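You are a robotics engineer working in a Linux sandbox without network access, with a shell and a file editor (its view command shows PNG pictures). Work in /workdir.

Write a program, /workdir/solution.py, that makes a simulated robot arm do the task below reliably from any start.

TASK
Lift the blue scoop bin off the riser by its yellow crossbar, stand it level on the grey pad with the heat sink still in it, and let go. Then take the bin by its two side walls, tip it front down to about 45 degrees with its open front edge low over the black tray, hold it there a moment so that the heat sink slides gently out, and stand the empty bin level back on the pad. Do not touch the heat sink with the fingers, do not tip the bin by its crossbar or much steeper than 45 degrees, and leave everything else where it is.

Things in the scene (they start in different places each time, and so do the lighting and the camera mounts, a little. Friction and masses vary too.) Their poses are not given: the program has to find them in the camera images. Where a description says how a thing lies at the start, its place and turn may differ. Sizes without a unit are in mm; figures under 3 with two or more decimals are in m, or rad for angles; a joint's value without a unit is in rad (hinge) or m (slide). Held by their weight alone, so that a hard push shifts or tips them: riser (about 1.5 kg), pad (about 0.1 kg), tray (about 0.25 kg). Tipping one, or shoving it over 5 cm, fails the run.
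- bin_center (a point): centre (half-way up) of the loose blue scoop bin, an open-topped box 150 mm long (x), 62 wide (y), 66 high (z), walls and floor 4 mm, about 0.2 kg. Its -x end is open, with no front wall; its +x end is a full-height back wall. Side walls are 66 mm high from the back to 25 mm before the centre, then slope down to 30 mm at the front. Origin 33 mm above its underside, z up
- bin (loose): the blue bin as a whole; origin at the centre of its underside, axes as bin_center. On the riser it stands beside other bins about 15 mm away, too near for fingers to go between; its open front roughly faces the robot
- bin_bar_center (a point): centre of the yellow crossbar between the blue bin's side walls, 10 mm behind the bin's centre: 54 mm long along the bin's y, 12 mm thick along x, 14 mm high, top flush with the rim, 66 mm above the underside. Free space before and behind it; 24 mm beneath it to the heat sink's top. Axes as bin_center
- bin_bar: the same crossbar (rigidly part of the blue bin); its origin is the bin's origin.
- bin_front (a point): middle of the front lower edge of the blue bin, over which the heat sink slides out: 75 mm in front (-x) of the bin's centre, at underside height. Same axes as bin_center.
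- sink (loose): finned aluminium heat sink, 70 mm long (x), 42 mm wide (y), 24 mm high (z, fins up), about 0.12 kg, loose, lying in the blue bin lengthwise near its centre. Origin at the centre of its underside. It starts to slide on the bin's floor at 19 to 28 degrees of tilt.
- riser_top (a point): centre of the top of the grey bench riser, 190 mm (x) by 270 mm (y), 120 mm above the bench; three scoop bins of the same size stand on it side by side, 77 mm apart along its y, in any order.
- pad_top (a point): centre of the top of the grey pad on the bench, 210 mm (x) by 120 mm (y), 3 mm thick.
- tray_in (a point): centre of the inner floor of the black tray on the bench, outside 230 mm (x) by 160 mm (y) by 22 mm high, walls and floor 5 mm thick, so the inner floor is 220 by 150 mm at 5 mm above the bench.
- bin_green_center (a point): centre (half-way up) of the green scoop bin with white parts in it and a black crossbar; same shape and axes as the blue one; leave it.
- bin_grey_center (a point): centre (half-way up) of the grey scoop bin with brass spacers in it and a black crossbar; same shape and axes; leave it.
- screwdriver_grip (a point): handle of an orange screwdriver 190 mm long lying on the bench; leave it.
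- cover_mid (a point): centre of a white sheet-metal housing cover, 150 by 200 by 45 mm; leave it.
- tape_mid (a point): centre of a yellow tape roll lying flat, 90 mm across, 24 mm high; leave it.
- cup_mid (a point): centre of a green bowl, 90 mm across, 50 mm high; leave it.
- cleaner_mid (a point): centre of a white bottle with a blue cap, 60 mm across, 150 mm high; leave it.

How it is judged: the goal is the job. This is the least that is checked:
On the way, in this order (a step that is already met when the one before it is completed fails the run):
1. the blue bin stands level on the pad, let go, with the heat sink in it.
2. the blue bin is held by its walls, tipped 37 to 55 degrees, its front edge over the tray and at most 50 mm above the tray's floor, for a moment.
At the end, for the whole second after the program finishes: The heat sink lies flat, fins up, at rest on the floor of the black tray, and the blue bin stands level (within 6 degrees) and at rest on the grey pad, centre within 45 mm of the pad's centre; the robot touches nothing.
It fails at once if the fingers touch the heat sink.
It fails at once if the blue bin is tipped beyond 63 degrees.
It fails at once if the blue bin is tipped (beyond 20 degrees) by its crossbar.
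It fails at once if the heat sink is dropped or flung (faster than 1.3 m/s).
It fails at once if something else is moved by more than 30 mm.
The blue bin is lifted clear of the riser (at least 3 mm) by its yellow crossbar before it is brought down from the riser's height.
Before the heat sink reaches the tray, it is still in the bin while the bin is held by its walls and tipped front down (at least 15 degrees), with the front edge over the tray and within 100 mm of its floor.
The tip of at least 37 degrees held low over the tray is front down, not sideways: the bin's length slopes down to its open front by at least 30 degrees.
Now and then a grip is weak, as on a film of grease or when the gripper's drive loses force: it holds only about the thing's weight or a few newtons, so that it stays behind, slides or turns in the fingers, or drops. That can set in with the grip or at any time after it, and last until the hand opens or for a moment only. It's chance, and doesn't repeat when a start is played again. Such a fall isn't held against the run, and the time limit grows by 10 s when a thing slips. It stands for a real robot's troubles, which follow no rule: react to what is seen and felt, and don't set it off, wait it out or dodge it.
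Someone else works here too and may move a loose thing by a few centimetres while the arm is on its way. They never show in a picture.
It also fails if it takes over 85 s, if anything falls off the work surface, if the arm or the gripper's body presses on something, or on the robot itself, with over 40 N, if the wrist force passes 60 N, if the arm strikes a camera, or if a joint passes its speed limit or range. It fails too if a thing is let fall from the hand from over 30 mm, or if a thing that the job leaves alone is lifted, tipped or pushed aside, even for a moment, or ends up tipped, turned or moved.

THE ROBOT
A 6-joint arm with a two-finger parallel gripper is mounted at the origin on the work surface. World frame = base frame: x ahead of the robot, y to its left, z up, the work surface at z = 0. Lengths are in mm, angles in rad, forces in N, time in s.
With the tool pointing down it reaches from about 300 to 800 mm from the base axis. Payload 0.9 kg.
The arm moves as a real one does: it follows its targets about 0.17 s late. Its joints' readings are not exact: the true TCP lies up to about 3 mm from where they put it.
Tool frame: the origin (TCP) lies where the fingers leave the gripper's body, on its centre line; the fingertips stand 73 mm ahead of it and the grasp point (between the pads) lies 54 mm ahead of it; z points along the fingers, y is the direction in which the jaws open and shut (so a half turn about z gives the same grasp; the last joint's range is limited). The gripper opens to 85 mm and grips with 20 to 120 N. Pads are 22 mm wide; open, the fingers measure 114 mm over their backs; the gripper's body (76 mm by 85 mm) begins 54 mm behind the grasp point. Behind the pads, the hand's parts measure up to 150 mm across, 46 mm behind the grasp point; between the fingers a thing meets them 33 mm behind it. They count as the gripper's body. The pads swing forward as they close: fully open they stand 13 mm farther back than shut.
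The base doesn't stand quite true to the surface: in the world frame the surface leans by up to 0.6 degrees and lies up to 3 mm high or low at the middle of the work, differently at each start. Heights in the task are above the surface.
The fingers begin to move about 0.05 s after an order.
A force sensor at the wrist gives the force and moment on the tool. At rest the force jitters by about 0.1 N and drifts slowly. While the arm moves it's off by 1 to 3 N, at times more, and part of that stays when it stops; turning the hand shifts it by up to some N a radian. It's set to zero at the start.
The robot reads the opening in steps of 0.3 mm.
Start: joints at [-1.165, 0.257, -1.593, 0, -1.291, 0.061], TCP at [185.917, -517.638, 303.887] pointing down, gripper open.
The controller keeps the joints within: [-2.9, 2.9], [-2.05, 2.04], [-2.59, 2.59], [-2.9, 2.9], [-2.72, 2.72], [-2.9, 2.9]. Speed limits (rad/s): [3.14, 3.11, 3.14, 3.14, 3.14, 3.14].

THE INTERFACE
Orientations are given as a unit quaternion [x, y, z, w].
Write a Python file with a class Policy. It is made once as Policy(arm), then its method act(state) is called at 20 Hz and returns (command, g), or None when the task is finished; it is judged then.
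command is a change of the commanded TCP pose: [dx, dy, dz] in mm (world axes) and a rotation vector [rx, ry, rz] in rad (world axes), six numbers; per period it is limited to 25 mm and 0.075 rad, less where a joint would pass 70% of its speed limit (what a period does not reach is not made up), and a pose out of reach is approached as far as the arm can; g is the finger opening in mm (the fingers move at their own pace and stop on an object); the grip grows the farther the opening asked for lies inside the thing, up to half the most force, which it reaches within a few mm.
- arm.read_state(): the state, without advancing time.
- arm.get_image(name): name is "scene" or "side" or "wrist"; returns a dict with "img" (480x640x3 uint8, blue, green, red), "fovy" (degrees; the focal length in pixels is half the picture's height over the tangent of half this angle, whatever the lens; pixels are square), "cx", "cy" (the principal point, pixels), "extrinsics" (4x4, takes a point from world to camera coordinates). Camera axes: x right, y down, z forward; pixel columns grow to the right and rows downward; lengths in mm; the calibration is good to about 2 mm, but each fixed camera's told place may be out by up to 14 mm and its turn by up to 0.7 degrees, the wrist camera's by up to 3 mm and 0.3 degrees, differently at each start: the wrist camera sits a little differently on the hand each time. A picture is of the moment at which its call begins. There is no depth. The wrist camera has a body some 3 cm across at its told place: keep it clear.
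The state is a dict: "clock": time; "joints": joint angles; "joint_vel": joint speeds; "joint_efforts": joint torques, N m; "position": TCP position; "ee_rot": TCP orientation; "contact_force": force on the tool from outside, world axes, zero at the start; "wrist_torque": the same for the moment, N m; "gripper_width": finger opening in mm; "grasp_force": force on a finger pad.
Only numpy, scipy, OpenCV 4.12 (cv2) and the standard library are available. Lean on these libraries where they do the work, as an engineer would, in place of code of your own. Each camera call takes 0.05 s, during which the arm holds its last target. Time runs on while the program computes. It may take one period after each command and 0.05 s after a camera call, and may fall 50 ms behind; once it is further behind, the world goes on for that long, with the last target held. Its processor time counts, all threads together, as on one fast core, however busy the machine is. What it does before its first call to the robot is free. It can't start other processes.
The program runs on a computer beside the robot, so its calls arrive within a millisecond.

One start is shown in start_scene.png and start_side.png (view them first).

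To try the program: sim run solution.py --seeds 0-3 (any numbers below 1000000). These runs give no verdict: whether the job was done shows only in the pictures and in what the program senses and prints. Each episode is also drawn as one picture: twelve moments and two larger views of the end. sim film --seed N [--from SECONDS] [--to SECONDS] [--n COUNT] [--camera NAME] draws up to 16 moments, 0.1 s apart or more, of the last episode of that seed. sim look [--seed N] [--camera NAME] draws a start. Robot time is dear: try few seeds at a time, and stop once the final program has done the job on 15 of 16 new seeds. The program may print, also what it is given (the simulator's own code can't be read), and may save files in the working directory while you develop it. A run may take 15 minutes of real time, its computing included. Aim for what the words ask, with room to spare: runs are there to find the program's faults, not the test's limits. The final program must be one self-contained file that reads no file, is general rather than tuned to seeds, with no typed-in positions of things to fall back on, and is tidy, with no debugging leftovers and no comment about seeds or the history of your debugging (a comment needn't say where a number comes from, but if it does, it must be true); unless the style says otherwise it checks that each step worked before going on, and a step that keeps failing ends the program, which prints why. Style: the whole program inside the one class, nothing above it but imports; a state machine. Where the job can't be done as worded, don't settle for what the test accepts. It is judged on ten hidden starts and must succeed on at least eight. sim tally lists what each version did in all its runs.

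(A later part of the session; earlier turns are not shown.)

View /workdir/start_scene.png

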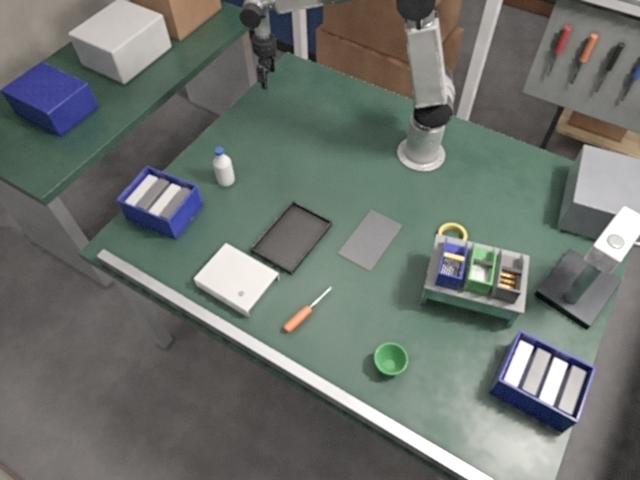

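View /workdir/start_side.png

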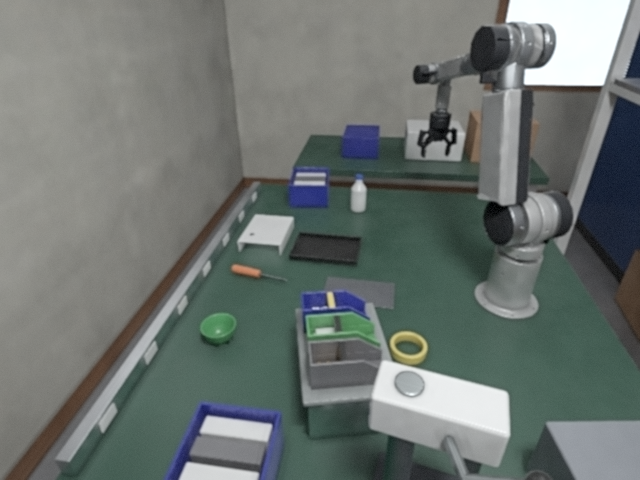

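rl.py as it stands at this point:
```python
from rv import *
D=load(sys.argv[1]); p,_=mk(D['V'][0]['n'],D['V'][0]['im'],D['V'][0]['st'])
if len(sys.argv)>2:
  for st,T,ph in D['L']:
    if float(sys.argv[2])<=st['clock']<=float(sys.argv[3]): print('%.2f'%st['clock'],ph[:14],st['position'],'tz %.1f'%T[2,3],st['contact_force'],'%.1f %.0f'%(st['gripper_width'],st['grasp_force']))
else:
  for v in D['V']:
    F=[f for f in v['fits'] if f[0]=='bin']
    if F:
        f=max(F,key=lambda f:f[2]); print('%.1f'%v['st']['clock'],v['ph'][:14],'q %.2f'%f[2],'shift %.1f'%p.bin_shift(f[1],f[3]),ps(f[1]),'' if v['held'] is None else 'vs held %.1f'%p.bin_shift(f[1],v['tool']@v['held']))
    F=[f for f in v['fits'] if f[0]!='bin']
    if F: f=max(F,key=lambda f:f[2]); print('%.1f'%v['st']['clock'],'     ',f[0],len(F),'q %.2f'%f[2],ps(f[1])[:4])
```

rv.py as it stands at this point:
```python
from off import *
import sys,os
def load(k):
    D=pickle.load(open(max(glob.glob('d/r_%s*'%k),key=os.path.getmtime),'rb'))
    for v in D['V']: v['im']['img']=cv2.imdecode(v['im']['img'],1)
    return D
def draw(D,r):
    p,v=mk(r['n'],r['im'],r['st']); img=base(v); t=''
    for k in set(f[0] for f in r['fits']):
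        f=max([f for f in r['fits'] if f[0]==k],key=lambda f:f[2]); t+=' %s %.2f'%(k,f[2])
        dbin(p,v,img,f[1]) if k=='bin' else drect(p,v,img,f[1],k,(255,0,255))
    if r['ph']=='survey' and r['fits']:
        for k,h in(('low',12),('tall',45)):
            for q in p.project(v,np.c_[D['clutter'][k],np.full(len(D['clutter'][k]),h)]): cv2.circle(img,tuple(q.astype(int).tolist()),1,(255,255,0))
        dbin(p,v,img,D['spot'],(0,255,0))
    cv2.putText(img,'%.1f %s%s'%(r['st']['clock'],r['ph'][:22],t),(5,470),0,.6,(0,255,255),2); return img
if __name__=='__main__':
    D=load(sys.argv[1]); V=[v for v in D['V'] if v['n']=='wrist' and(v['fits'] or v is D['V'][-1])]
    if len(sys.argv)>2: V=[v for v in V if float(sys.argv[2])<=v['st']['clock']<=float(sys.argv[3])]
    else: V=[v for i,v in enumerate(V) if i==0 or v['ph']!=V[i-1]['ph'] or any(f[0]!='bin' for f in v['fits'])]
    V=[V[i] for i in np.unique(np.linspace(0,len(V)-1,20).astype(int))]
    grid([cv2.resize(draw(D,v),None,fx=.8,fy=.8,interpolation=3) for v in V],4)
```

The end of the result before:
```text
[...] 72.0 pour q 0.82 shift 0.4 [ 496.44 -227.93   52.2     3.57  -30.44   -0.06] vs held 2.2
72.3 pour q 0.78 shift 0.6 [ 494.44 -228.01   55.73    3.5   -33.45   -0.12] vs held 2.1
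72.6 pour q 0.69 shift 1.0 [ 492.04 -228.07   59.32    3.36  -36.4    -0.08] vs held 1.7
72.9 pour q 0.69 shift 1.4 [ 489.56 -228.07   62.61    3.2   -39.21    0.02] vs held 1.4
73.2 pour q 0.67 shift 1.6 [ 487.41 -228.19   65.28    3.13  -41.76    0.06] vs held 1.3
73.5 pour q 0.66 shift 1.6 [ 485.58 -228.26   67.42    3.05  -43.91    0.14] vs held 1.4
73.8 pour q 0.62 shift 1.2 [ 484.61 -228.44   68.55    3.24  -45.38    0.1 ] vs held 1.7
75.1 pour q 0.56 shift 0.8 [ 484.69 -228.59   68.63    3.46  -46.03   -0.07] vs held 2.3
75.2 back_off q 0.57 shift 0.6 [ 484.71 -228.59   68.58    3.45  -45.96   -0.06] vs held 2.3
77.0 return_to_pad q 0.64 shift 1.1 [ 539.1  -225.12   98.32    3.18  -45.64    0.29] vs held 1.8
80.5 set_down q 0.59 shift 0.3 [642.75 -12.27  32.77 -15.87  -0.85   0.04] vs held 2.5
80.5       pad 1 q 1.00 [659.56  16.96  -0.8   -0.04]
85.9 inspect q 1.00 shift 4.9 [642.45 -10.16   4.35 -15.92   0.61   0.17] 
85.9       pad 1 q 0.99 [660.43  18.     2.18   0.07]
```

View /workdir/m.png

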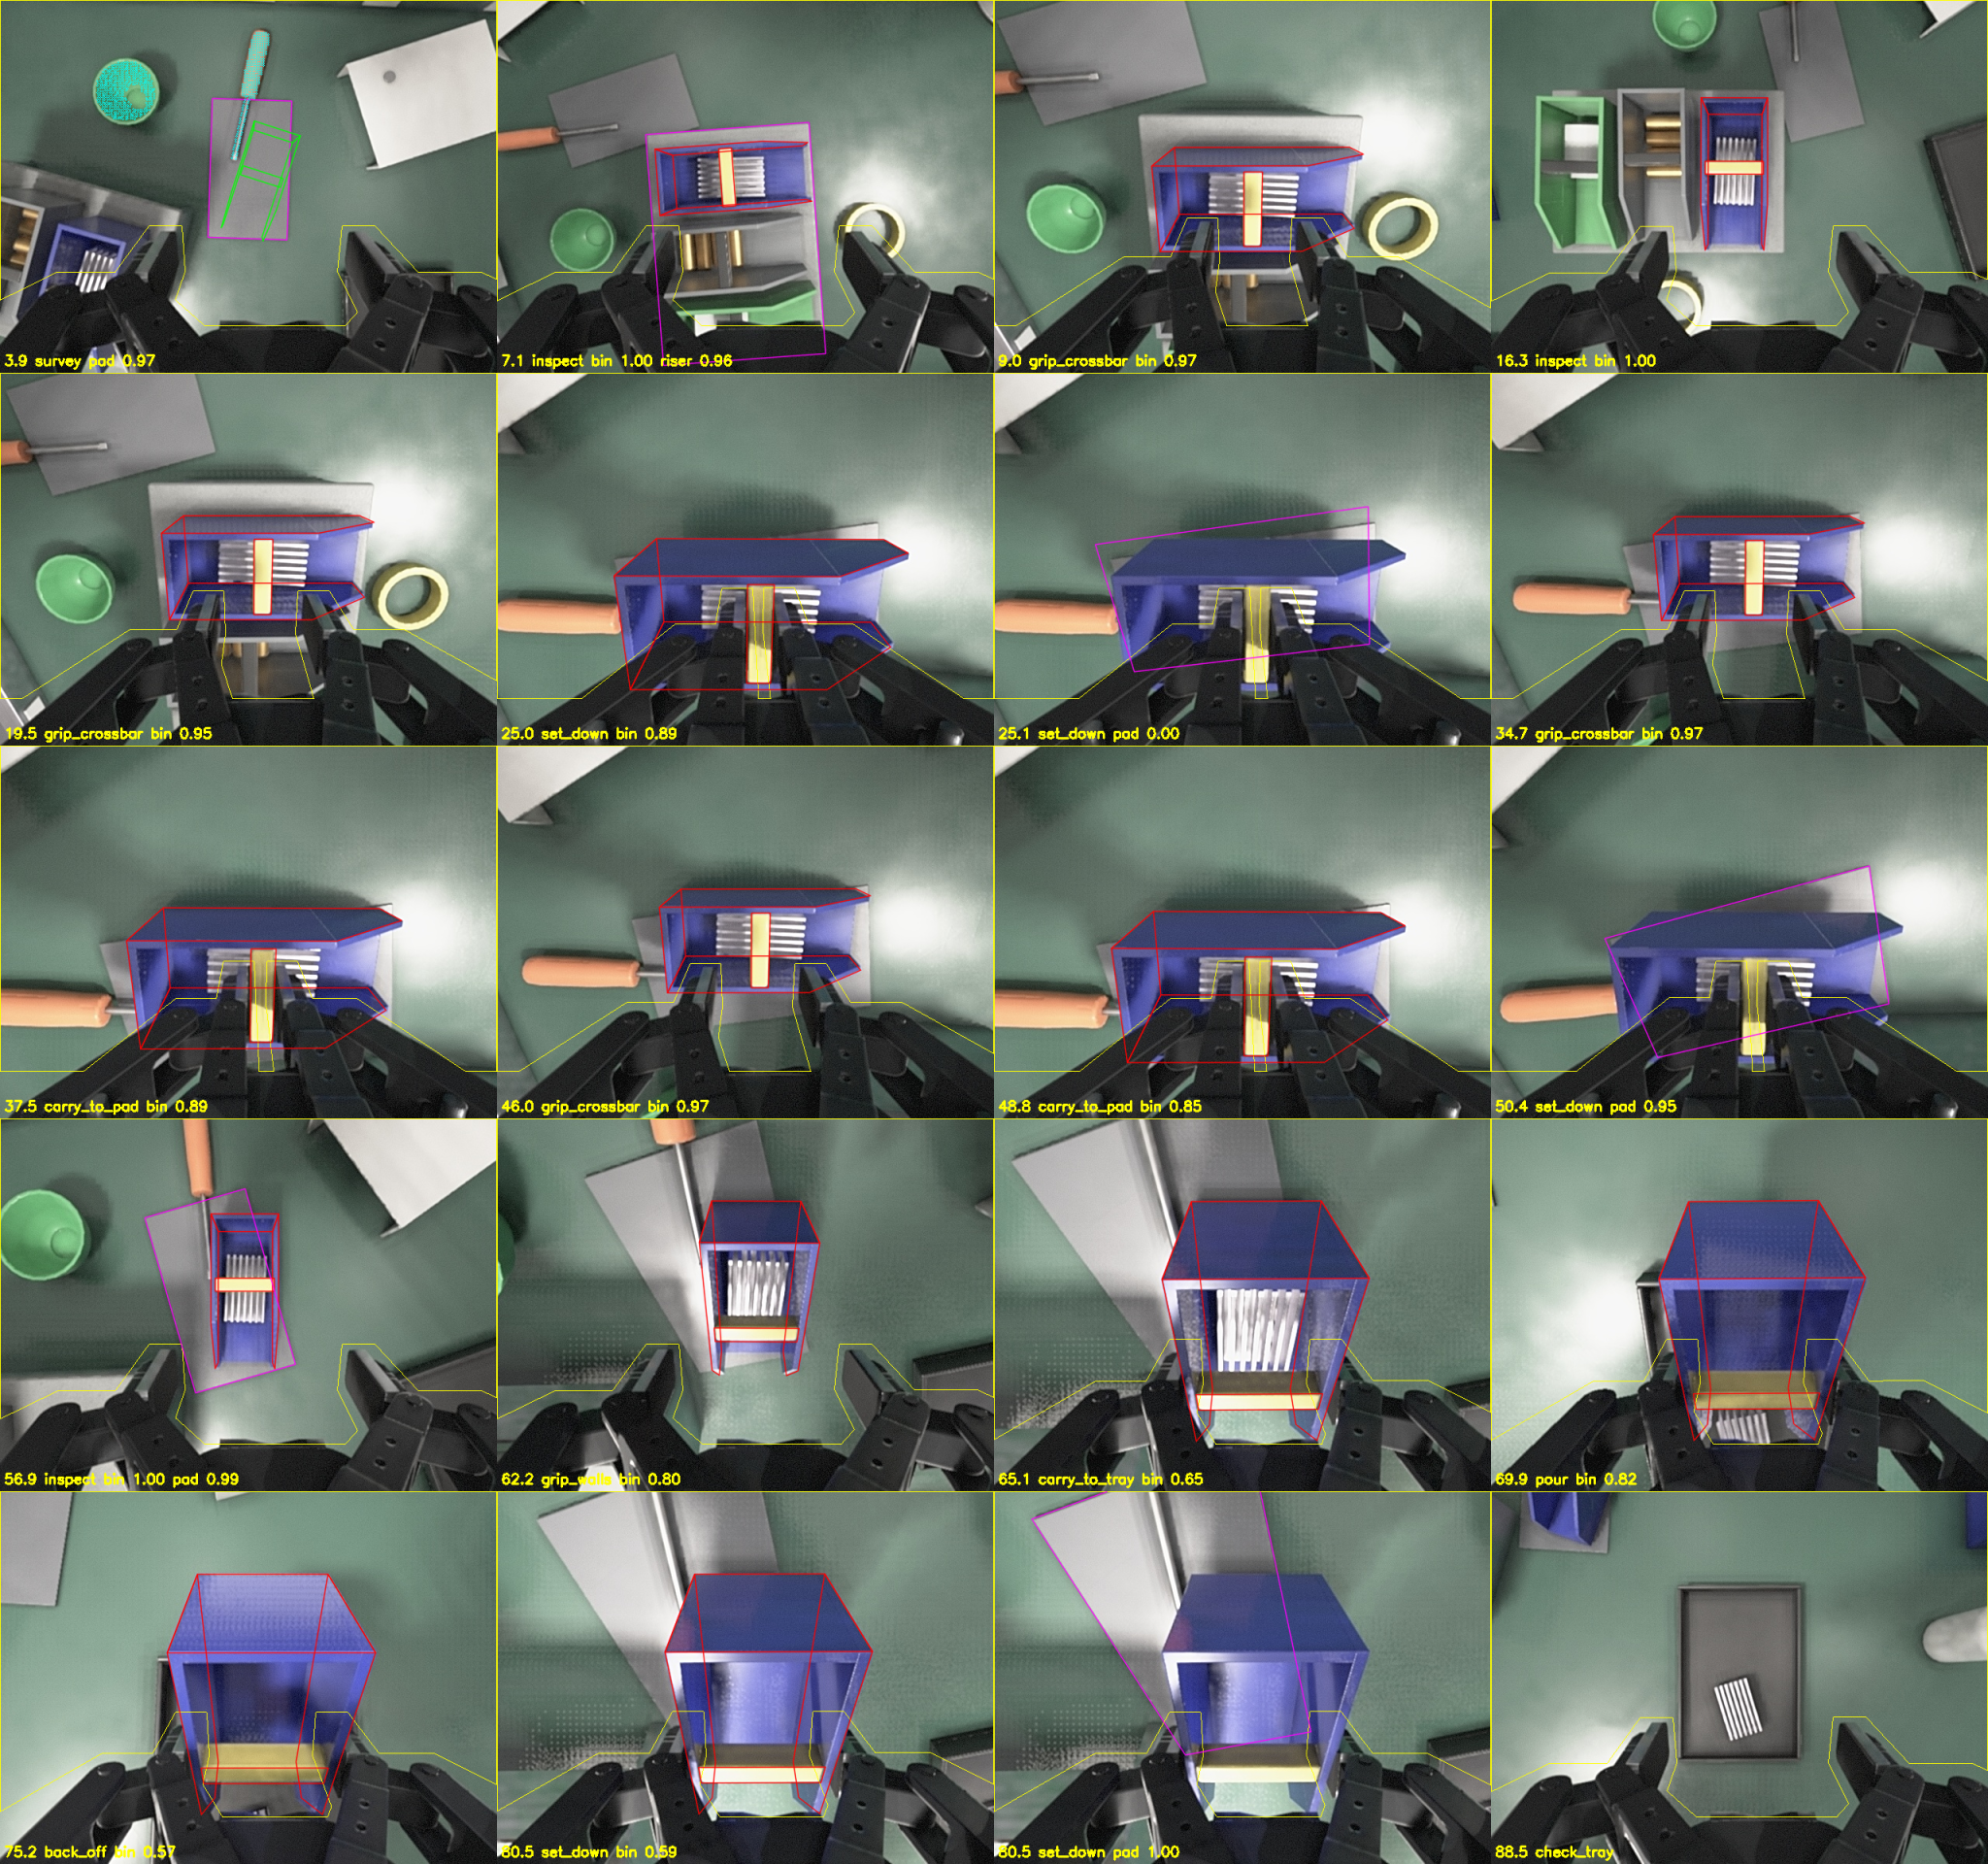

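```bash
cd /workdir; python3 rl.py '' 10.2 12.6; echo; python3 rl.py '' 21 22.4 | awk 'NR%2'; echo; python3 rl.py '' 25.5 27.2;echo; python3 rl.py '' 36.3 37.6| awk 'NR%2'; echo;  python3 rl.py '' 65 70| awk 'NR%2';python3 rl.py '' 81.3 82.9; python3 rv.py '' 66.5 76
```

View /workdir/m.png

```text
10.25 grip_crossbar [526.58 150.36 240.29] tz 235.9 [ 0.21  0.3  -0.64] 44.0 0
10.30 grip_crossbar [526.54 150.35 238.21] tz 234.6 [ 0.36  0.32 -0.55] 44.0 0
10.35 grip_crossbar [526.62 150.37 236.6 ] tz 233.9 [ 0.08  0.23 -0.66] 44.0 0
10.40 grip_crossbar [526.68 150.39 235.23] tz 233.9 [-0.05  0.18 -0.69] 44.0 0
10.45 grip_crossbar [526.68 150.39 234.15] tz 233.9 [ 0.08  0.23 -0.38] 44.0 0
10.50 grip_crossbar [526.66 150.38 233.46] tz 233.9 [ 0.07  0.16 -0.27] 44.0 0
10.55 grip_crossbar [526.68 150.39 233.11] tz 233.9 [ 0.16  0.04 -0.33] 44.0 0
10.60 grip_crossbar [526.71 150.4  232.97] tz 233.9 [ 0.15 -0.01 -0.11] 44.0 0
10.65 grip_crossbar [526.74 150.41 232.93] tz 233.0 [ 0.1   0.02 -0.14] 44.0 0
10.70 grip_crossbar [526.76 150.42 232.92] tz 233.0 [ 0.3   0.09 -0.23] 38.1 0
10.75 grip_crossbar [526.75 150.42 232.89] tz 233.0 [ 0.25  0.09 -0.14] 30.7 0
10.80 grip_crossbar [526.74 150.41 232.88] tz 233.0 [ 0.23  0.13 -0.14] 23.3 0
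10.85 grip_crossbar [526.74 150.41 232.87] tz 233.0 [ 0.25  0.13 -0.27] 15.6 0
10.90 grip_crossbar [526.87 150.46 232.99] tz 233.0 [-0.39 -0.24 11.1 ] 10.8 62
10.95 grip_crossbar [526.86 150.46 232.99] tz 233.0 [-0.12 -0.35  8.97] 10.8 62
11.00 grip_crossbar [526.86 150.46 232.99] tz 233.0 [-0.19 -0.26  8.92] 10.8 62
11.10 carry_to_pad [526.85 150.46 232.93] tz 233.6 [ 0.64 -0.43  4.75] 10.8 61
11.15 carry_to_pad [526.79 150.45 232.84] tz 235.3 [ 0.54  0.21 -1.47] 11.6 19
11.20 carry_to_pad [526.79 150.45 232.85] tz 237.7 [-0.38  0.1  -0.21] 11.9 7
11.25 carry_to_pad [526.78 150.45 232.85] tz 240.2 [ 0.89  0.39 -0.57] 11.9 6
11.30 carry_to_pad [526.24 150.26 232.87] tz 242.6 [ 0.8   0.44 -0.4 ] 11.9 5
11.35 carry_to_pad [525.34 149.94 233.24] tz 244.3 [ 0.11  0.39 -1.05] 11.9 5
11.40 carry_to_pad [525.17 149.89 234.92] tz 245.0 [-0.11  0.25 -0.55] 11.9 5
11.45 carry_to_pad [525.33 150.02 237.38] tz 245.0 [-0.64  0.42 -0.33] 11.9 5
11.50 carry_to_pad [525.73 150.17 239.77] tz 245.0 [-0.43  0.51 -0.32] 11.9 4
11.55 carry_to_pad [526.06 150.29 241.56] tz 245.0 [-0.35  0.35 -0.34] 11.9 4
11.60 carry_to_pad [526.23 150.34 242.68] tz 245.0 [-0.42  0.41 -0.56] 11.9 4
11.65 carry_to_pad [526.3  150.36 243.29] tz 245.0 [-0.47  0.17 -0.44] 11.9 5
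11.75 put_back [526.37 150.39 243.82] tz 243.1 [-0.55  0.13 -0.63] 11.9 5
11.80 put_back [526.43 150.41 243.96] tz 242.4 [-0.49  0.12 -0.67] 11.9 5
11.85 put_back [526.44 150.42 244.  ] tz 241.5 [-0.56  0.2  -0.38] 11.9 5
11.90 put_back [526.44 150.42 244.  ] tz 240.3 [-0.6   0.21 -0.42] 11.9 5
11.95 put_back [526.44 150.42 244.  ] tz 239.0 [-0.53  0.12 -0.4 ] 11.9 5
12.00 put_back [526.54 150.45 244.01] tz 237.7 [-0.86 -0.29 -0.18] 11.9 5
12.05 put_back [527.19 150.68 244.01] tz 236.3 [-0.56  0.23 -0.23] 11.9 6
12.10 put_back [527.95 150.94 244.  ] tz 235.1 [-0.55  0.14  0.44] 11.9 6
12.15 put_back [528.29 151.06 243.46] tz 234.1 [-0.65  0.19  0.67] 11.9 7
12.20 put_back [528.27 151.05 242.08] tz 233.4 [0.29 0.04 0.69] 11.9 7
12.25 put_back [528.21 151.02 240.31] tz 233.0 [0.86 0.1  0.64] 11.9 7
12.30 put_back [527.97 150.94 238.58] tz 233.0 [ 0.65 -0.22  0.78] 11.9 7
12.35 put_back [527.7  150.84 237.13] tz 233.0 [ 0.81 -0.37  0.53] 11.9 6
12.40 put_back [527.51 150.78 236.13] tz 233.0 [ 0.73 -0.2   0.34] 11.9 6
12.45 put_back [527.39 150.73 235.51] tz 233.0 [ 1.07 -0.15  0.29] 11.9 5
12.50 put_back [527.33 150.71 235.18] tz 233.0 [ 0.85 -0.04  0.36] 11.9 5
12.55 let_go [527.29 150.7  234.99] tz 235.2 [ 0.99 -0.09  0.35] 11.9 5
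12.60 let_go [527.16 150.66 234.77] tz 235.2 [ 0.22  0.14 -0.12] 17.9 0

21.05 grip_crossbar [527.56 150.76 234.03] tz 234.1 [ 0.17  0.19 -0.36] 44.0 0
21.15 grip_crossbar [527.63 150.78 233.58] tz 234.1 [0.23 0.07 0.05] 44.0 0
21.25 grip_crossbar [527.67 150.8  233.52] tz 233.5 [ 0.23  0.07 -0.12] 44.0 0
21.35 grip_crossbar [527.63 150.87 233.47] tz 233.5 [ 0.18  0.08 -0.18] 30.7 0
21.45 grip_crossbar [527.61 150.87 233.45] tz 233.5 [ 0.18  0.03 -0.14] 15.6 0
21.55 grip_crossbar [527.73 150.91 233.58] tz 233.5 [-0.36  0.04  8.92] 10.8 62
21.70 carry_to_pad [527.73 150.91 233.58] tz 234.2 [-0.45  0.18  8.89] 10.8 62
21.80 carry_to_pad [527.73 150.91 233.59] tz 238.3 [-0.43  0.12  8.91] 10.8 62
21.90 carry_to_pad [527.61 150.87 233.61] tz 243.2 [1.58 0.83 2.16] 10.8 61
22.00 carry_to_pad [525.72 150.22 234.61] tz 245.5 [-0.3  -0.15 -3.68] 10.8 60
22.10 carry_to_pad [526.29 150.42 239.13] tz 245.5 [ 0.29  0.07 -3.53] 10.8 60
22.20 carry_to_pad [527.05 150.69 242.6 ] tz 245.5 [-0.01  0.1  -3.58] 10.8 60
22.30 carry_to_pad [527.23 150.75 243.9 ] tz 245.5 [ 0.02  0.05 -3.48] 10.8 60

25.50 set_down [649.37 -24.58 133.77] tz 128.0 [ 0.36  0.18 -3.84] 10.8 60
25.55 set_down [649.12 -24.62 130.74] tz 127.8 [ 0.22  0.01 -4.52] 10.8 60
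25.60 set_down [648.93 -24.67 128.4 ] tz 127.8 [ 0.05  0.01 -4.17] 10.8 60
25.65 set_down [648.83 -24.7  126.95] tz 127.8 [-0.2  -0.06 -4.33] 10.8 60
25.70 set_down [648.87 -24.71 126.31] tz 127.8 [-0.13 -0.17 -3.86] 10.8 60
25.75 set_down [648.99 -24.72 126.16] tz 127.8 [ 0.12  0.01 -3.79] 10.8 60
25.80 set_down [649.1  -24.72 126.16] tz 125.6 [ 0.09 -0.19 -3.71] 10.8 60
25.85 set_down [649.18 -24.72 126.16] tz 125.0 [ 0.12 -0.14 -3.47] 10.8 60
25.90 set_down [649.31 -24.72 126.14] tz 124.4 [ 0.24  0.02 -3.25] 10.8 60
25.95 set_down [649.39 -24.73 125.84] tz 123.8 [ 0.19 -0.01 -3.49] 10.8 60
26.00 set_down [649.28 -24.72 125.22] tz 123.2 [-0.15 -0.28 -3.53] 10.8 60
26.05 set_down [649.16 -24.73 124.5 ] tz 122.6 [ 0.27 -0.14 -3.6 ] 10.8 60
26.10 set_down [649.1  -24.73 123.79] tz 122.0 [ 0.26 -0.04 -3.75] 10.8 60
26.15 set_down [649.08 -24.73 123.13] tz 121.4 [ 0.21  0.02 -3.72] 10.8 60
26.20 set_down [649.08 -24.73 122.5 ] tz 120.8 [ 0.21 -0.23 -3.52] 10.8 60
26.25 set_down [649.08 -24.73 121.9 ] tz 120.2 [ 0.3  -0.15 -3.52] 10.8 60
26.30 set_down [649.09 -24.73 121.3 ] tz 119.6 [ 0.19  0.02 -3.76] 10.8 60
26.35 set_down [649.09 -24.73 120.7 ] tz 119.0 [-0.07 -0.05 -3.6 ] 10.8 60
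26.40 set_down [649.1  -24.73 120.11] tz 118.4 [-0.05 -0.14 -3.62] 10.8 60
26.45 set_down [649.09 -24.73 119.51] tz 117.8 [-0.09 -0.14 -3.63] 10.8 60
26.50 set_down [649.1  -24.73 118.91] tz 117.2 [ 0.05  0.22 -3.53] 10.8 60
26.55 set_down [649.1  -24.73 118.31] tz 116.6 [ 0.14  0.17 -3.51] 10.8 60
26.60 set_down [649.1  -24.73 117.71] tz 116.0 [-0.22  0.06 -3.81] 10.8 60
26.65 set_down [649.1  -24.73 117.12] tz 115.4 [-0.05  0.06 -3.67] 10.8 60
26.70 set_down [649.1  -24.73 116.52] tz 114.8 [ 0.06  0.15 -3.52] 10.8 60
26.75 set_down [649.18 -24.76 116.22] tz 114.2 [-1.38  0.78  6.7 ] 10.8 62
26.80 set_down [649.23 -24.77 116.22] tz 115.4 [-1.8   0.53  7.08] 10.8 62
26.85 set_down [649.37 -24.8  116.22] tz 115.4 [-1.56  0.39  6.59] 10.8 62
26.90 set_down [649.38 -24.81 116.22] tz 115.4 [-1.7   0.5   6.58] 10.8 62
26.95 set_down [649.38 -24.81 116.22] tz 115.4 [-1.73  0.54  6.58] 10.8 62
27.00 let_go [649.38 -24.81 116.22] tz 115.4 [-1.76  0.44  6.66] 10.8 62
27.05 let_go [649.52 -24.8  116.  ] tz 115.4 [0.34 0.24 0.36] 16.8 0
27.10 let_go [649.5  -24.8  115.81] tz 115.4 [0.09 0.27 0.08] 24.1 0
27.15 let_go [649.46 -24.8  115.68] tz 115.4 [ 0.13 -0.02 -0.16] 31.5 0
27.20 let_go [649.44 -24.81 115.59] tz 115.4 [ 0.1  -0.02 -0.13] 38.9 0

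36.31 grip_crossbar [649.28 -24.88 116.29] tz 116.6 [ 0.08  0.03 -0.1 ] 44.0 0
36.41 grip_crossbar [649.35 -24.87 116.29] tz 116.3 [ 0.16 -0.1  -0.06] 44.0 0
36.51 grip_crossbar [649.38 -24.87 116.29] tz 116.3 [ 0.2  -0.1  -0.02] 30.7 0
36.61 grip_crossbar [649.38 -24.88 116.29] tz 116.3 [ 0.17 -0.09 -0.18] 15.6 0
36.71 grip_crossbar [649.53 -24.87 116.43] tz 116.3 [-0.18  0.09  8.6 ] 10.8 63
36.86 carry_to_pad [649.53 -24.88 116.37] tz 117.0 [ 0.53 -0.59  4.6 ] 10.8 63
36.96 carry_to_pad [649.45 -24.87 116.27] tz 121.0 [ 0.28 -0.1  -1.41] 11.6 16
37.06 carry_to_pad [649.08 -24.87 116.29] tz 125.9 [ 1.33  0.   -0.68] 11.6 15
37.16 carry_to_pad [647.49 -24.9  118.15] tz 128.3 [ 0.51  0.03 -1.52] 11.6 15
37.26 carry_to_pad [647.14 -24.9  122.35] tz 128.3 [-0.19 -0.07 -1.08] 11.6 13
37.36 carry_to_pad [647.91 -24.89 125.47] tz 128.3 [-0.55  0.22 -0.81] 11.6 11
37.46 carry_to_pad [648.45 -24.88 126.68] tz 128.3 [-0.34 -0.17 -1.14] 11.6 15

65.00 carry_to_tray [669.27 -15.55 108.79] tz 111.3 [-0.15 -0.4  -3.39] 61.3 66
65.15 carry_to_tray [669.84 -15.55 109.91] tz 110.5 [ 0.15 -0.44 -3.45] 61.3 66
65.25 carry_to_tray [669.9  -15.55 110.96] tz 118.8 [ 0.1  -0.69 -4.52] 61.3 66
65.35 carry_to_tray [669.78 -15.54 115.87] tz 131.4 [-0.19 -0.97 -4.25] 61.3 66
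65.50 carry_to_tray [670.54 -15.53 130.41] tz 144.2 [ 0.53 -0.5  -3.14] 61.3 66
65.60 carry_to_tray [670.39 -15.52 139.93] tz 152.9 [ 0.24 -0.8  -3.23] 61.3 66
65.75 carry_to_tray [669.99 -15.52 152.76] tz 154.4 [-0.09 -0.57 -2.98] 61.3 66
65.85 carry_to_tray [669.94 -15.77 156.59] tz 154.5 [ 0.69  0.26 -2.73] 61.3 66
65.95 carry_to_tray [666.43 -20.25 157.3 ] tz 154.5 [-0.25 -0.01 -2.97] 61.3 66
66.10 carry_to_tray [659.42 -31.84 156.64] tz 154.5 [ 0.4  -0.19 -2.78] 61.3 66
66.20 carry_to_tray [654.48 -40.09 156.23] tz 154.5 [ 0.62  0.02 -3.68] 61.3 66
66.35 carry_to_tray [643.82 -56.96 156.33] tz 154.5 [-0.04 -1.13 -2.65] 61.3 66
66.45 carry_to_tray [637.99 -66.57 156.52] tz 154.6 [ 0.52  0.62 -3.17] 61.3 66
66.55 carry_to_tray [629.83 -78.72 156.1 ] tz 154.6 [ 0.13 -0.52 -3.54] 61.3 66
66.70 carry_to_tray [617.29 -98.26 156.65] tz 154.6 [ 0.45 -1.49 -2.71] 61.3 66
66.80 carry_to_tray [ 609.42 -110.16  156.34] tz 154.6 [ 0.38  0.02 -3.61] 61.3 66
66.95 carry_to_tray [ 594.88 -131.98  156.49] tz 154.7 [-0.52 -1.33 -2.7 ] 61.3 66
67.05 carry_to_tray [ 587.5  -143.33  156.67] tz 154.7 [ 0.13 -1.01 -3.97] 61.3 66
67.15 carry_to_tray [ 578.58 -156.36  156.41] tz 154.7 [-0.46 -0.38 -3.48] 61.3 66
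67.30 carry_to_tray [ 566.04 -175.09  156.81] tz 154.7 [-0.69 -0.53 -3.12] 61.3 66
67.40 carry_to_tray [ 559.22 -185.19  156.5 ] tz 154.7 [-0.55 -0.17 -3.58] 61.3 66
67.55 carry_to_tray [ 548.1  -201.29  156.52] tz 154.8 [-1.12 -1.39 -3.62] 61.3 66
67.65 carry_to_tray [ 543.26 -208.56  156.58] tz 154.8 [ 0.23 -1.26 -3.36] 61.3 66
67.75 carry_to_tray [ 538.44 -215.41  156.38] tz 154.8 [-0.08 -0.97 -3.65] 61.3 66
67.90 carry_to_tray [ 533.32 -222.84  156.48] tz 154.8 [-0.07 -0.78 -3.34] 61.3 66
68.00 carry_to_tray [ 531.9  -224.92  156.43] tz 154.8 [-0.01 -0.7  -3.38] 61.3 66
68.10 carry_to_tray [ 531.36 -225.64  156.36] tz 154.8 [ 0.13 -0.51 -3.57] 61.3 66
68.25 carry_to_tray [ 531.21 -225.8   156.3 ] tz 156.4 [ 0.15 -0.5  -3.57] 61.3 66
68.35 carry_to_tray [ 531.06 -225.92  156.19] tz 156.6 [ 0.24 -0.57 -3.69] 61.3 66
68.45 carry_to_tray [ 530.07 -226.47  156.08] tz 156.9 [ 0.39 -0.61 -3.7 ] 61.3 66
68.60 carry_to_tray [ 527.12 -226.83  157.08] tz 157.2 [ 0.21 -0.47 -2.96] 61.3 66
68.70 carry_to_tray [ 524.86 -226.81  156.98] tz 157.4 [ 0.59 -0.09 -3.25] 61.3 66
68.85 carry_to_tray [ 519.16 -227.18  157.61] tz 157.4 [ 0.48 -0.75 -3.1 ] 61.3 66
68.95 carry_to_tray [ 516.32 -227.52  158.03] tz 157.3 [ 0.25 -0.75 -3.81] 61.3 66
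69.05 carry_to_tray [ 512.52 -227.63  157.6 ] tz 157.1 [-0.33 -0.62 -3.66] 61.3 66
69.20 carry_to_tray [ 507.49 -228.04  158.11] tz 156.9 [-0.06 -0.55 -3.43] 61.3 66
69.30 carry_to_tray [ 505.53 -228.06  157.56] tz 156.9 [ 0.22 -0.54 -3.51] 61.3 66
69.45 carry_to_tray [ 503.4  -228.08  157.23] tz 156.9 [ 0.08 -0.69 -3.24] 61.3 66
69.55 carry_to_tray [ 503.26 -228.05  157.01] tz 156.9 [ 0.08 -0.57 -3.45] 61.3 66
69.65 pour [ 503.22 -227.95  156.75] tz 156.8 [ 0.09 -0.62 -3.36] 61.3 66
69.75 pour [ 503.17 -227.92  156.63] tz 156.3 [ 0.08 -0.39 -2.48] 61.3 68
69.85 pour [ 502.65 -227.92  156.33] tz 155.3 [ 0.21 -0.53 -2.58] 61.3 68
70.00 pour [ 500.83 -228.01  155.58] tz 154.0 [-0.07 -0.47 -2.23] 61.3 68
81.30 set_down [665.67 -17.9  112.01] tz 111.4 [ 0.13 -0.74 -2.37] 61.3 68
81.35 set_down [665.73 -17.9  111.99] tz 110.8 [ 0.18 -0.86 -2.37] 61.3 68
81.40 set_down [665.84 -17.9  111.95] tz 110.2 [-0.06 -0.74 -2.28] 61.3 68
81.45 set_down [665.91 -17.9  111.69] tz 109.6 [ 0.24 -0.84 -1.99] 61.3 68
81.50 set_down [665.85 -17.91 111.11] tz 109.0 [-0.01 -0.69 -2.13] 61.3 68
81.55 set_down [665.75 -17.9  110.41] tz 108.4 [-0.22 -0.58 -2.43] 61.3 68
81.60 set_down [665.7  -17.9  109.71] tz 107.8 [ 0.01 -0.82 -2.53] 61.3 68
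81.65 set_down [665.66 -17.9  109.03] tz 107.2 [ 0.08 -0.63 -2.4 ] 61.3 68
81.70 set_down [665.66 -17.9  108.39] tz 106.6 [ 0.11 -0.68 -2.51] 61.3 68
81.75 set_down [665.66 -17.91 107.78] tz 106.0 [-0.04 -0.95 -2.62] 61.3 68
81.80 set_down [665.67 -17.91 107.19] tz 105.4 [ 0.07 -0.81 -2.45] 61.3 68
81.85 set_down [665.67 -17.91 106.6 ] tz 104.8 [ 0.09 -0.72 -2.3 ] 61.3 68
81.90 set_down [665.67 -17.91 106.  ] tz 104.2 [ 0.18 -0.58 -2.23] 61.3 68
81.95 set_down [665.68 -17.92 105.41] tz 103.6 [ 0.08 -0.76 -2.15] 61.3 68
82.00 set_down [665.67 -17.91 104.81] tz 103.0 [-0.   -0.44 -2.19] 61.3 68
82.05 set_down [665.67 -17.92 104.21] tz 102.4 [ 0.03 -0.62 -2.47] 61.3 68
82.10 set_down [665.67 -17.92 103.61] tz 101.8 [ 0.21 -0.51 -2.38] 61.3 68
82.15 set_down [665.68 -17.92 103.01] tz 101.2 [ 0.12 -0.66 -2.15] 61.3 68
82.20 set_down [665.68 -17.92 102.41] tz 100.6 [ 0.19 -0.62 -2.16] 61.3 68
82.25 set_down [665.68 -17.92 101.81] tz 100.0 [ 0.28 -0.61 -2.3 ] 61.3 68
82.30 set_down [665.68 -17.93 101.21] tz 99.4 [-0.06 -0.67 -2.19] 61.3 68
82.35 set_down [665.68 -17.93 100.62] tz 98.8 [ 0.5  -0.71 -1.72] 61.3 68
82.40 set_down [665.62 -17.93 100.28] tz 98.2 [ 1.07 -0.84  2.18] 61.3 69
82.45 set_down [665.58 -17.93 100.1 ] tz 99.5 [ 1.33 -0.73  4.36] 61.3 69
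82.50 set_down [665.6  -17.94 100.02] tz 99.5 [ 1.32 -0.85  5.38] 61.3 69
82.55 set_down [665.6  -17.93 100.01] tz 99.5 [ 1.15 -0.63  5.43] 61.3 69
82.60 set_down [665.6  -17.93 100.02] tz 99.5 [ 1.19 -0.75  5.37] 61.3 69
82.65 let_go [665.6  -17.93 100.01] tz 99.5 [ 1.09 -0.68  5.41] 61.3 69
82.70 let_go [665.89 -17.94  99.66] tz 99.5 [ 0.67 -0.8   0.44] 67.0 0
82.75 let_go [665.99 -17.94  99.45] tz 99.5 [ 0.35 -0.69  0.15] 73.8 0
82.80 let_go [665.96 -17.94  99.35] tz 99.5 [ 0.3  -0.75  0.  ] 80.7 0
82.85 let_go [665.95 -17.94  99.32] tz 99.5 [ 0.23 -0.59  0.1 ] 84.6 0
82.90 let_go [665.95 -17.93  99.31] tz 99.5 [ 0.09 -0.55  0.07] 84.9 0
```

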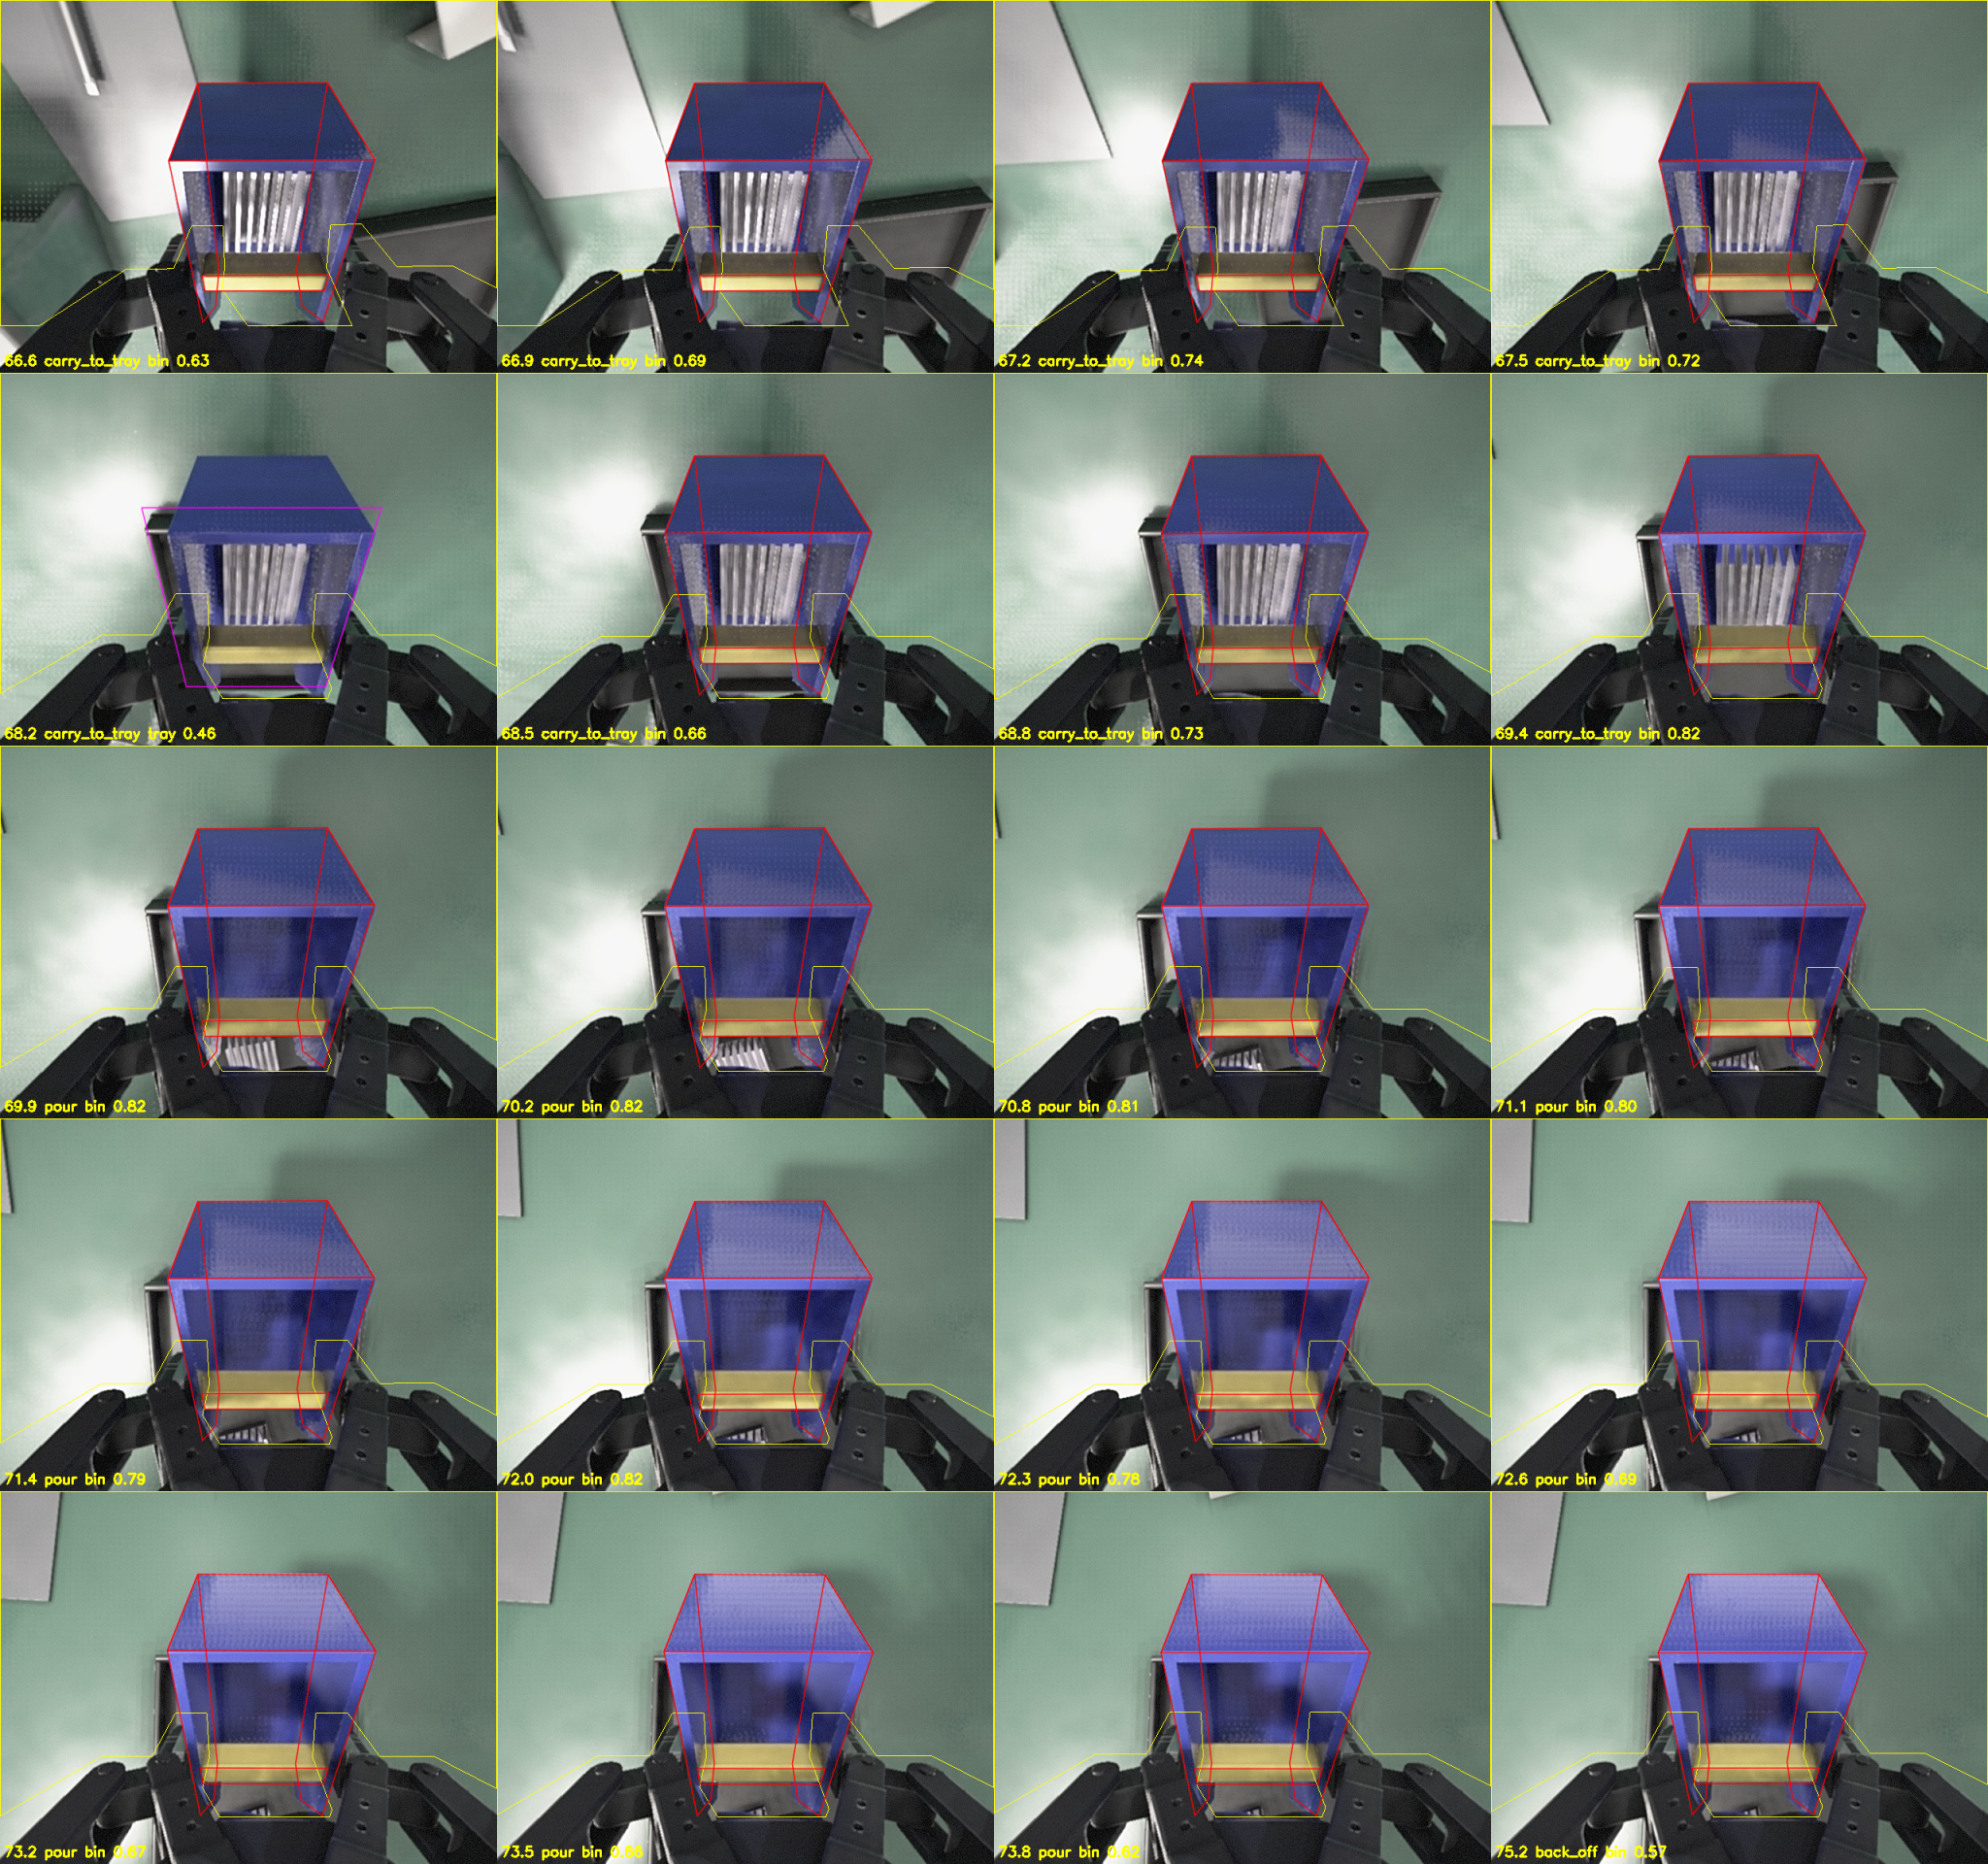

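```bash
cd /workdir; sim film --seed 33 --camera wrist --from 68.6 --to 70.1 --n 16; python3 - <<'E'
from rv import *
D=load('')
for st,T,ph in D['L']:
    if 68.1<st['clock']<70.4: print('%.2f'%st['clock'],'tilt %.1f'%(20-R.from_quat(st['ee_rot']).as_euler('ZYX',degrees=True)[1]),st['joint_vel'],st['contact_force'],st['wrist_torque']*1000)
E
```

View /workdir/pics/part_1_33.png

```text
picture: /workdir/pics/part_1_33.png
68.15 tilt 0.1 [-0.   -0.   -0.   -0.    0.01 -0.01] [ 0.03 -0.57 -3.6 ] [   8.63 -421.96  -12.96]
68.25 tilt 0.1 [-0. -0. -0. -0.  0. -0.] [ 0.15 -0.5  -3.57] [  39.46 -409.8     1.54]
68.30 tilt 0.1 [-0.   -0.01 -0.01 -0.    0.02 -0.  ] [ 0.13 -0.46 -3.59] [  34.63 -440.28   -4.22]
68.35 tilt 0.1 [-0.01 -0.03 -0.04 -0.    0.05 -0.01] [ 0.24 -0.57 -3.69] [  38.51 -438.27  -10.29]
68.40 tilt 0.3 [-0.02 -0.06 -0.08  0.    0.11 -0.02] [ 0.58 -0.5  -3.76] [  39.2  -435.56   -9.01]
68.45 tilt 0.6 [-0.02 -0.1  -0.13  0.    0.16 -0.03] [ 0.39 -0.61 -3.7 ] [  37.73 -420.04    0.48]
68.55 tilt 1.5 [-0.03 -0.14 -0.16  0.06  0.17 -0.03] [ 0.08 -0.62 -3.74] [  36.4  -365.88   -1.94]
68.60 tilt 2.0 [-0.03 -0.14 -0.16  0.06  0.21 -0.04] [ 0.21 -0.47 -2.96] [  25.5  -364.31   12.68]
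68.65 tilt 2.7 [-0.04 -0.17 -0.22  0.07  0.29 -0.05] [ 0.47 -0.94 -2.98] [  15.67 -385.05    9.64]
68.70 tilt 3.4 [-0.05 -0.21 -0.27  0.08  0.33 -0.06] [ 0.59 -0.09 -3.25] [  39.26 -386.58   -6.88]
68.75 tilt 4.3 [-0.06 -0.24 -0.31  0.09  0.37 -0.08] [ 0.3  -0.23 -3.46] [  32.4  -337.92   16.15]
68.85 tilt 6.1 [-0.06 -0.22 -0.26  0.07  0.3  -0.06] [ 0.48 -0.75 -3.1 ] [  21.15 -264.99    5.3 ]
68.90 tilt 6.8 [-0.05 -0.19 -0.24  0.07  0.31 -0.07] [ 0.19 -0.84 -3.17] [  23.07 -258.08    5.31]
68.95 tilt 7.7 [-0.06 -0.2  -0.27  0.09  0.36 -0.09] [ 0.25 -0.75 -3.81] [   4.59 -256.36   -8.5 ]
69.00 tilt 8.5 [-0.07 -0.22 -0.3   0.1   0.37 -0.1 ] [ 0.22 -0.84 -3.25] [  24.67 -251.76    2.87]
69.05 tilt 9.4 [-0.07 -0.23 -0.31  0.1   0.37 -0.1 ] [-0.33 -0.62 -3.66] [  18.82 -218.06   -9.13]
69.15 tilt 11.1 [-0.06 -0.18 -0.22  0.08  0.26 -0.07] [-0.33 -0.47 -3.65] [  16.77 -142.15    0.34]
69.20 tilt 11.7 [-0.05 -0.14 -0.18  0.07  0.24 -0.07] [-0.06 -0.55 -3.43] [  11.35 -139.67    4.59]
69.25 tilt 12.3 [-0.04 -0.12 -0.17  0.08  0.23 -0.07] [ 0.22 -0.76 -3.75] [  -1.31 -171.94   -9.38]
69.30 tilt 12.8 [-0.04 -0.11 -0.16  0.07  0.2  -0.06] [ 0.22 -0.54 -3.51] [  16.98 -147.85    3.3 ]
69.35 tilt 13.2 [-0.03 -0.09 -0.12  0.05  0.15 -0.05] [ 0.42 -0.85 -3.44] [   8.16 -133.15   -8.91]
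69.45 tilt 13.7 [-0.01 -0.03 -0.04  0.02  0.06 -0.02] [ 0.08 -0.69 -3.24] [  15.   -146.24  -10.51]
69.50 tilt 13.8 [-0.   -0.01 -0.02  0.01  0.03 -0.01] [-0.   -0.69 -3.48] [  -3.2  -168.36    9.36]
69.55 tilt 13.9 [-0.   -0.   -0.01  0.01  0.02 -0.01] [ 0.08 -0.57 -3.45] [   6.97 -190.3   -13.2 ]
69.60 tilt 13.9 [-0.   -0.   -0.01  0.01  0.01 -0.  ] [ 0.05 -0.57 -3.53] [  11.62 -186.53  -16.29]
69.65 tilt 13.9 [ 0.   -0.   -0.    0.    0.01 -0.  ] [ 0.09 -0.62 -3.36] [  15.35 -203.98    1.59]
69.70 tilt 13.9 [-0.   -0.   -0.01  0.01  0.02 -0.03] [ 0.05 -0.43 -2.69] [  25.07 -140.12   18.91]
69.75 tilt 14.0 [-0.   -0.01 -0.02  0.01  0.03 -0.01] [ 0.08 -0.39 -2.48] [ 24.81 -87.72 -14.86]
69.80 tilt 14.1 [-0.01 -0.03 -0.04  0.02  0.06 -0.02] [ 0.18 -0.64 -2.44] [ 10.81 -89.97  -9.25]
69.85 tilt 14.3 [-0.02 -0.04 -0.07  0.03  0.1  -0.03] [ 0.21 -0.53 -2.58] [  0.66 -94.06  -0.39]
69.95 tilt 14.8 [-0.02 -0.06 -0.09  0.03  0.1  -0.03] [ 0.07 -0.52 -2.57] [ -0.32 -64.09  -5.4 ]
70.00 tilt 15.0 [-0.02 -0.06 -0.09  0.04  0.13 -0.04] [-0.07 -0.47 -2.23] [ 13.72 -71.58  10.  ]
70.05 tilt 15.3 [-0.03 -0.07 -0.12  0.05  0.17 -0.05] [-0.27 -0.75 -2.22] [  1.15 -85.81  -5.37]
70.10 tilt 15.8 [-0.04 -0.09 -0.15  0.07  0.2  -0.07] [ 0.05 -0.73 -2.4 ] [  7.29 -75.76  -2.57]
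70.15 tilt 16.2 [-0.04 -0.1  -0.17  0.08  0.23 -0.08] [ 0.05 -0.8  -2.61] [  5.8  -54.69   0.91]
70.25 tilt 17.2 [-0.04 -0.09 -0.14  0.06  0.18 -0.07] [-0.18 -0.7  -2.53] [ 8.87  4.15 16.05]
70.30 tilt 17.6 [-0.04 -0.08 -0.13  0.06  0.19 -0.07] [ 0.06 -0.5  -2.42] [14.24 -6.11 -1.77]
70.35 tilt 18.1 [-0.04 -0.09 -0.15  0.08  0.22 -0.08] [ 0.23 -0.69 -2.45] [ -5.38 -28.08   5.4 ]
```

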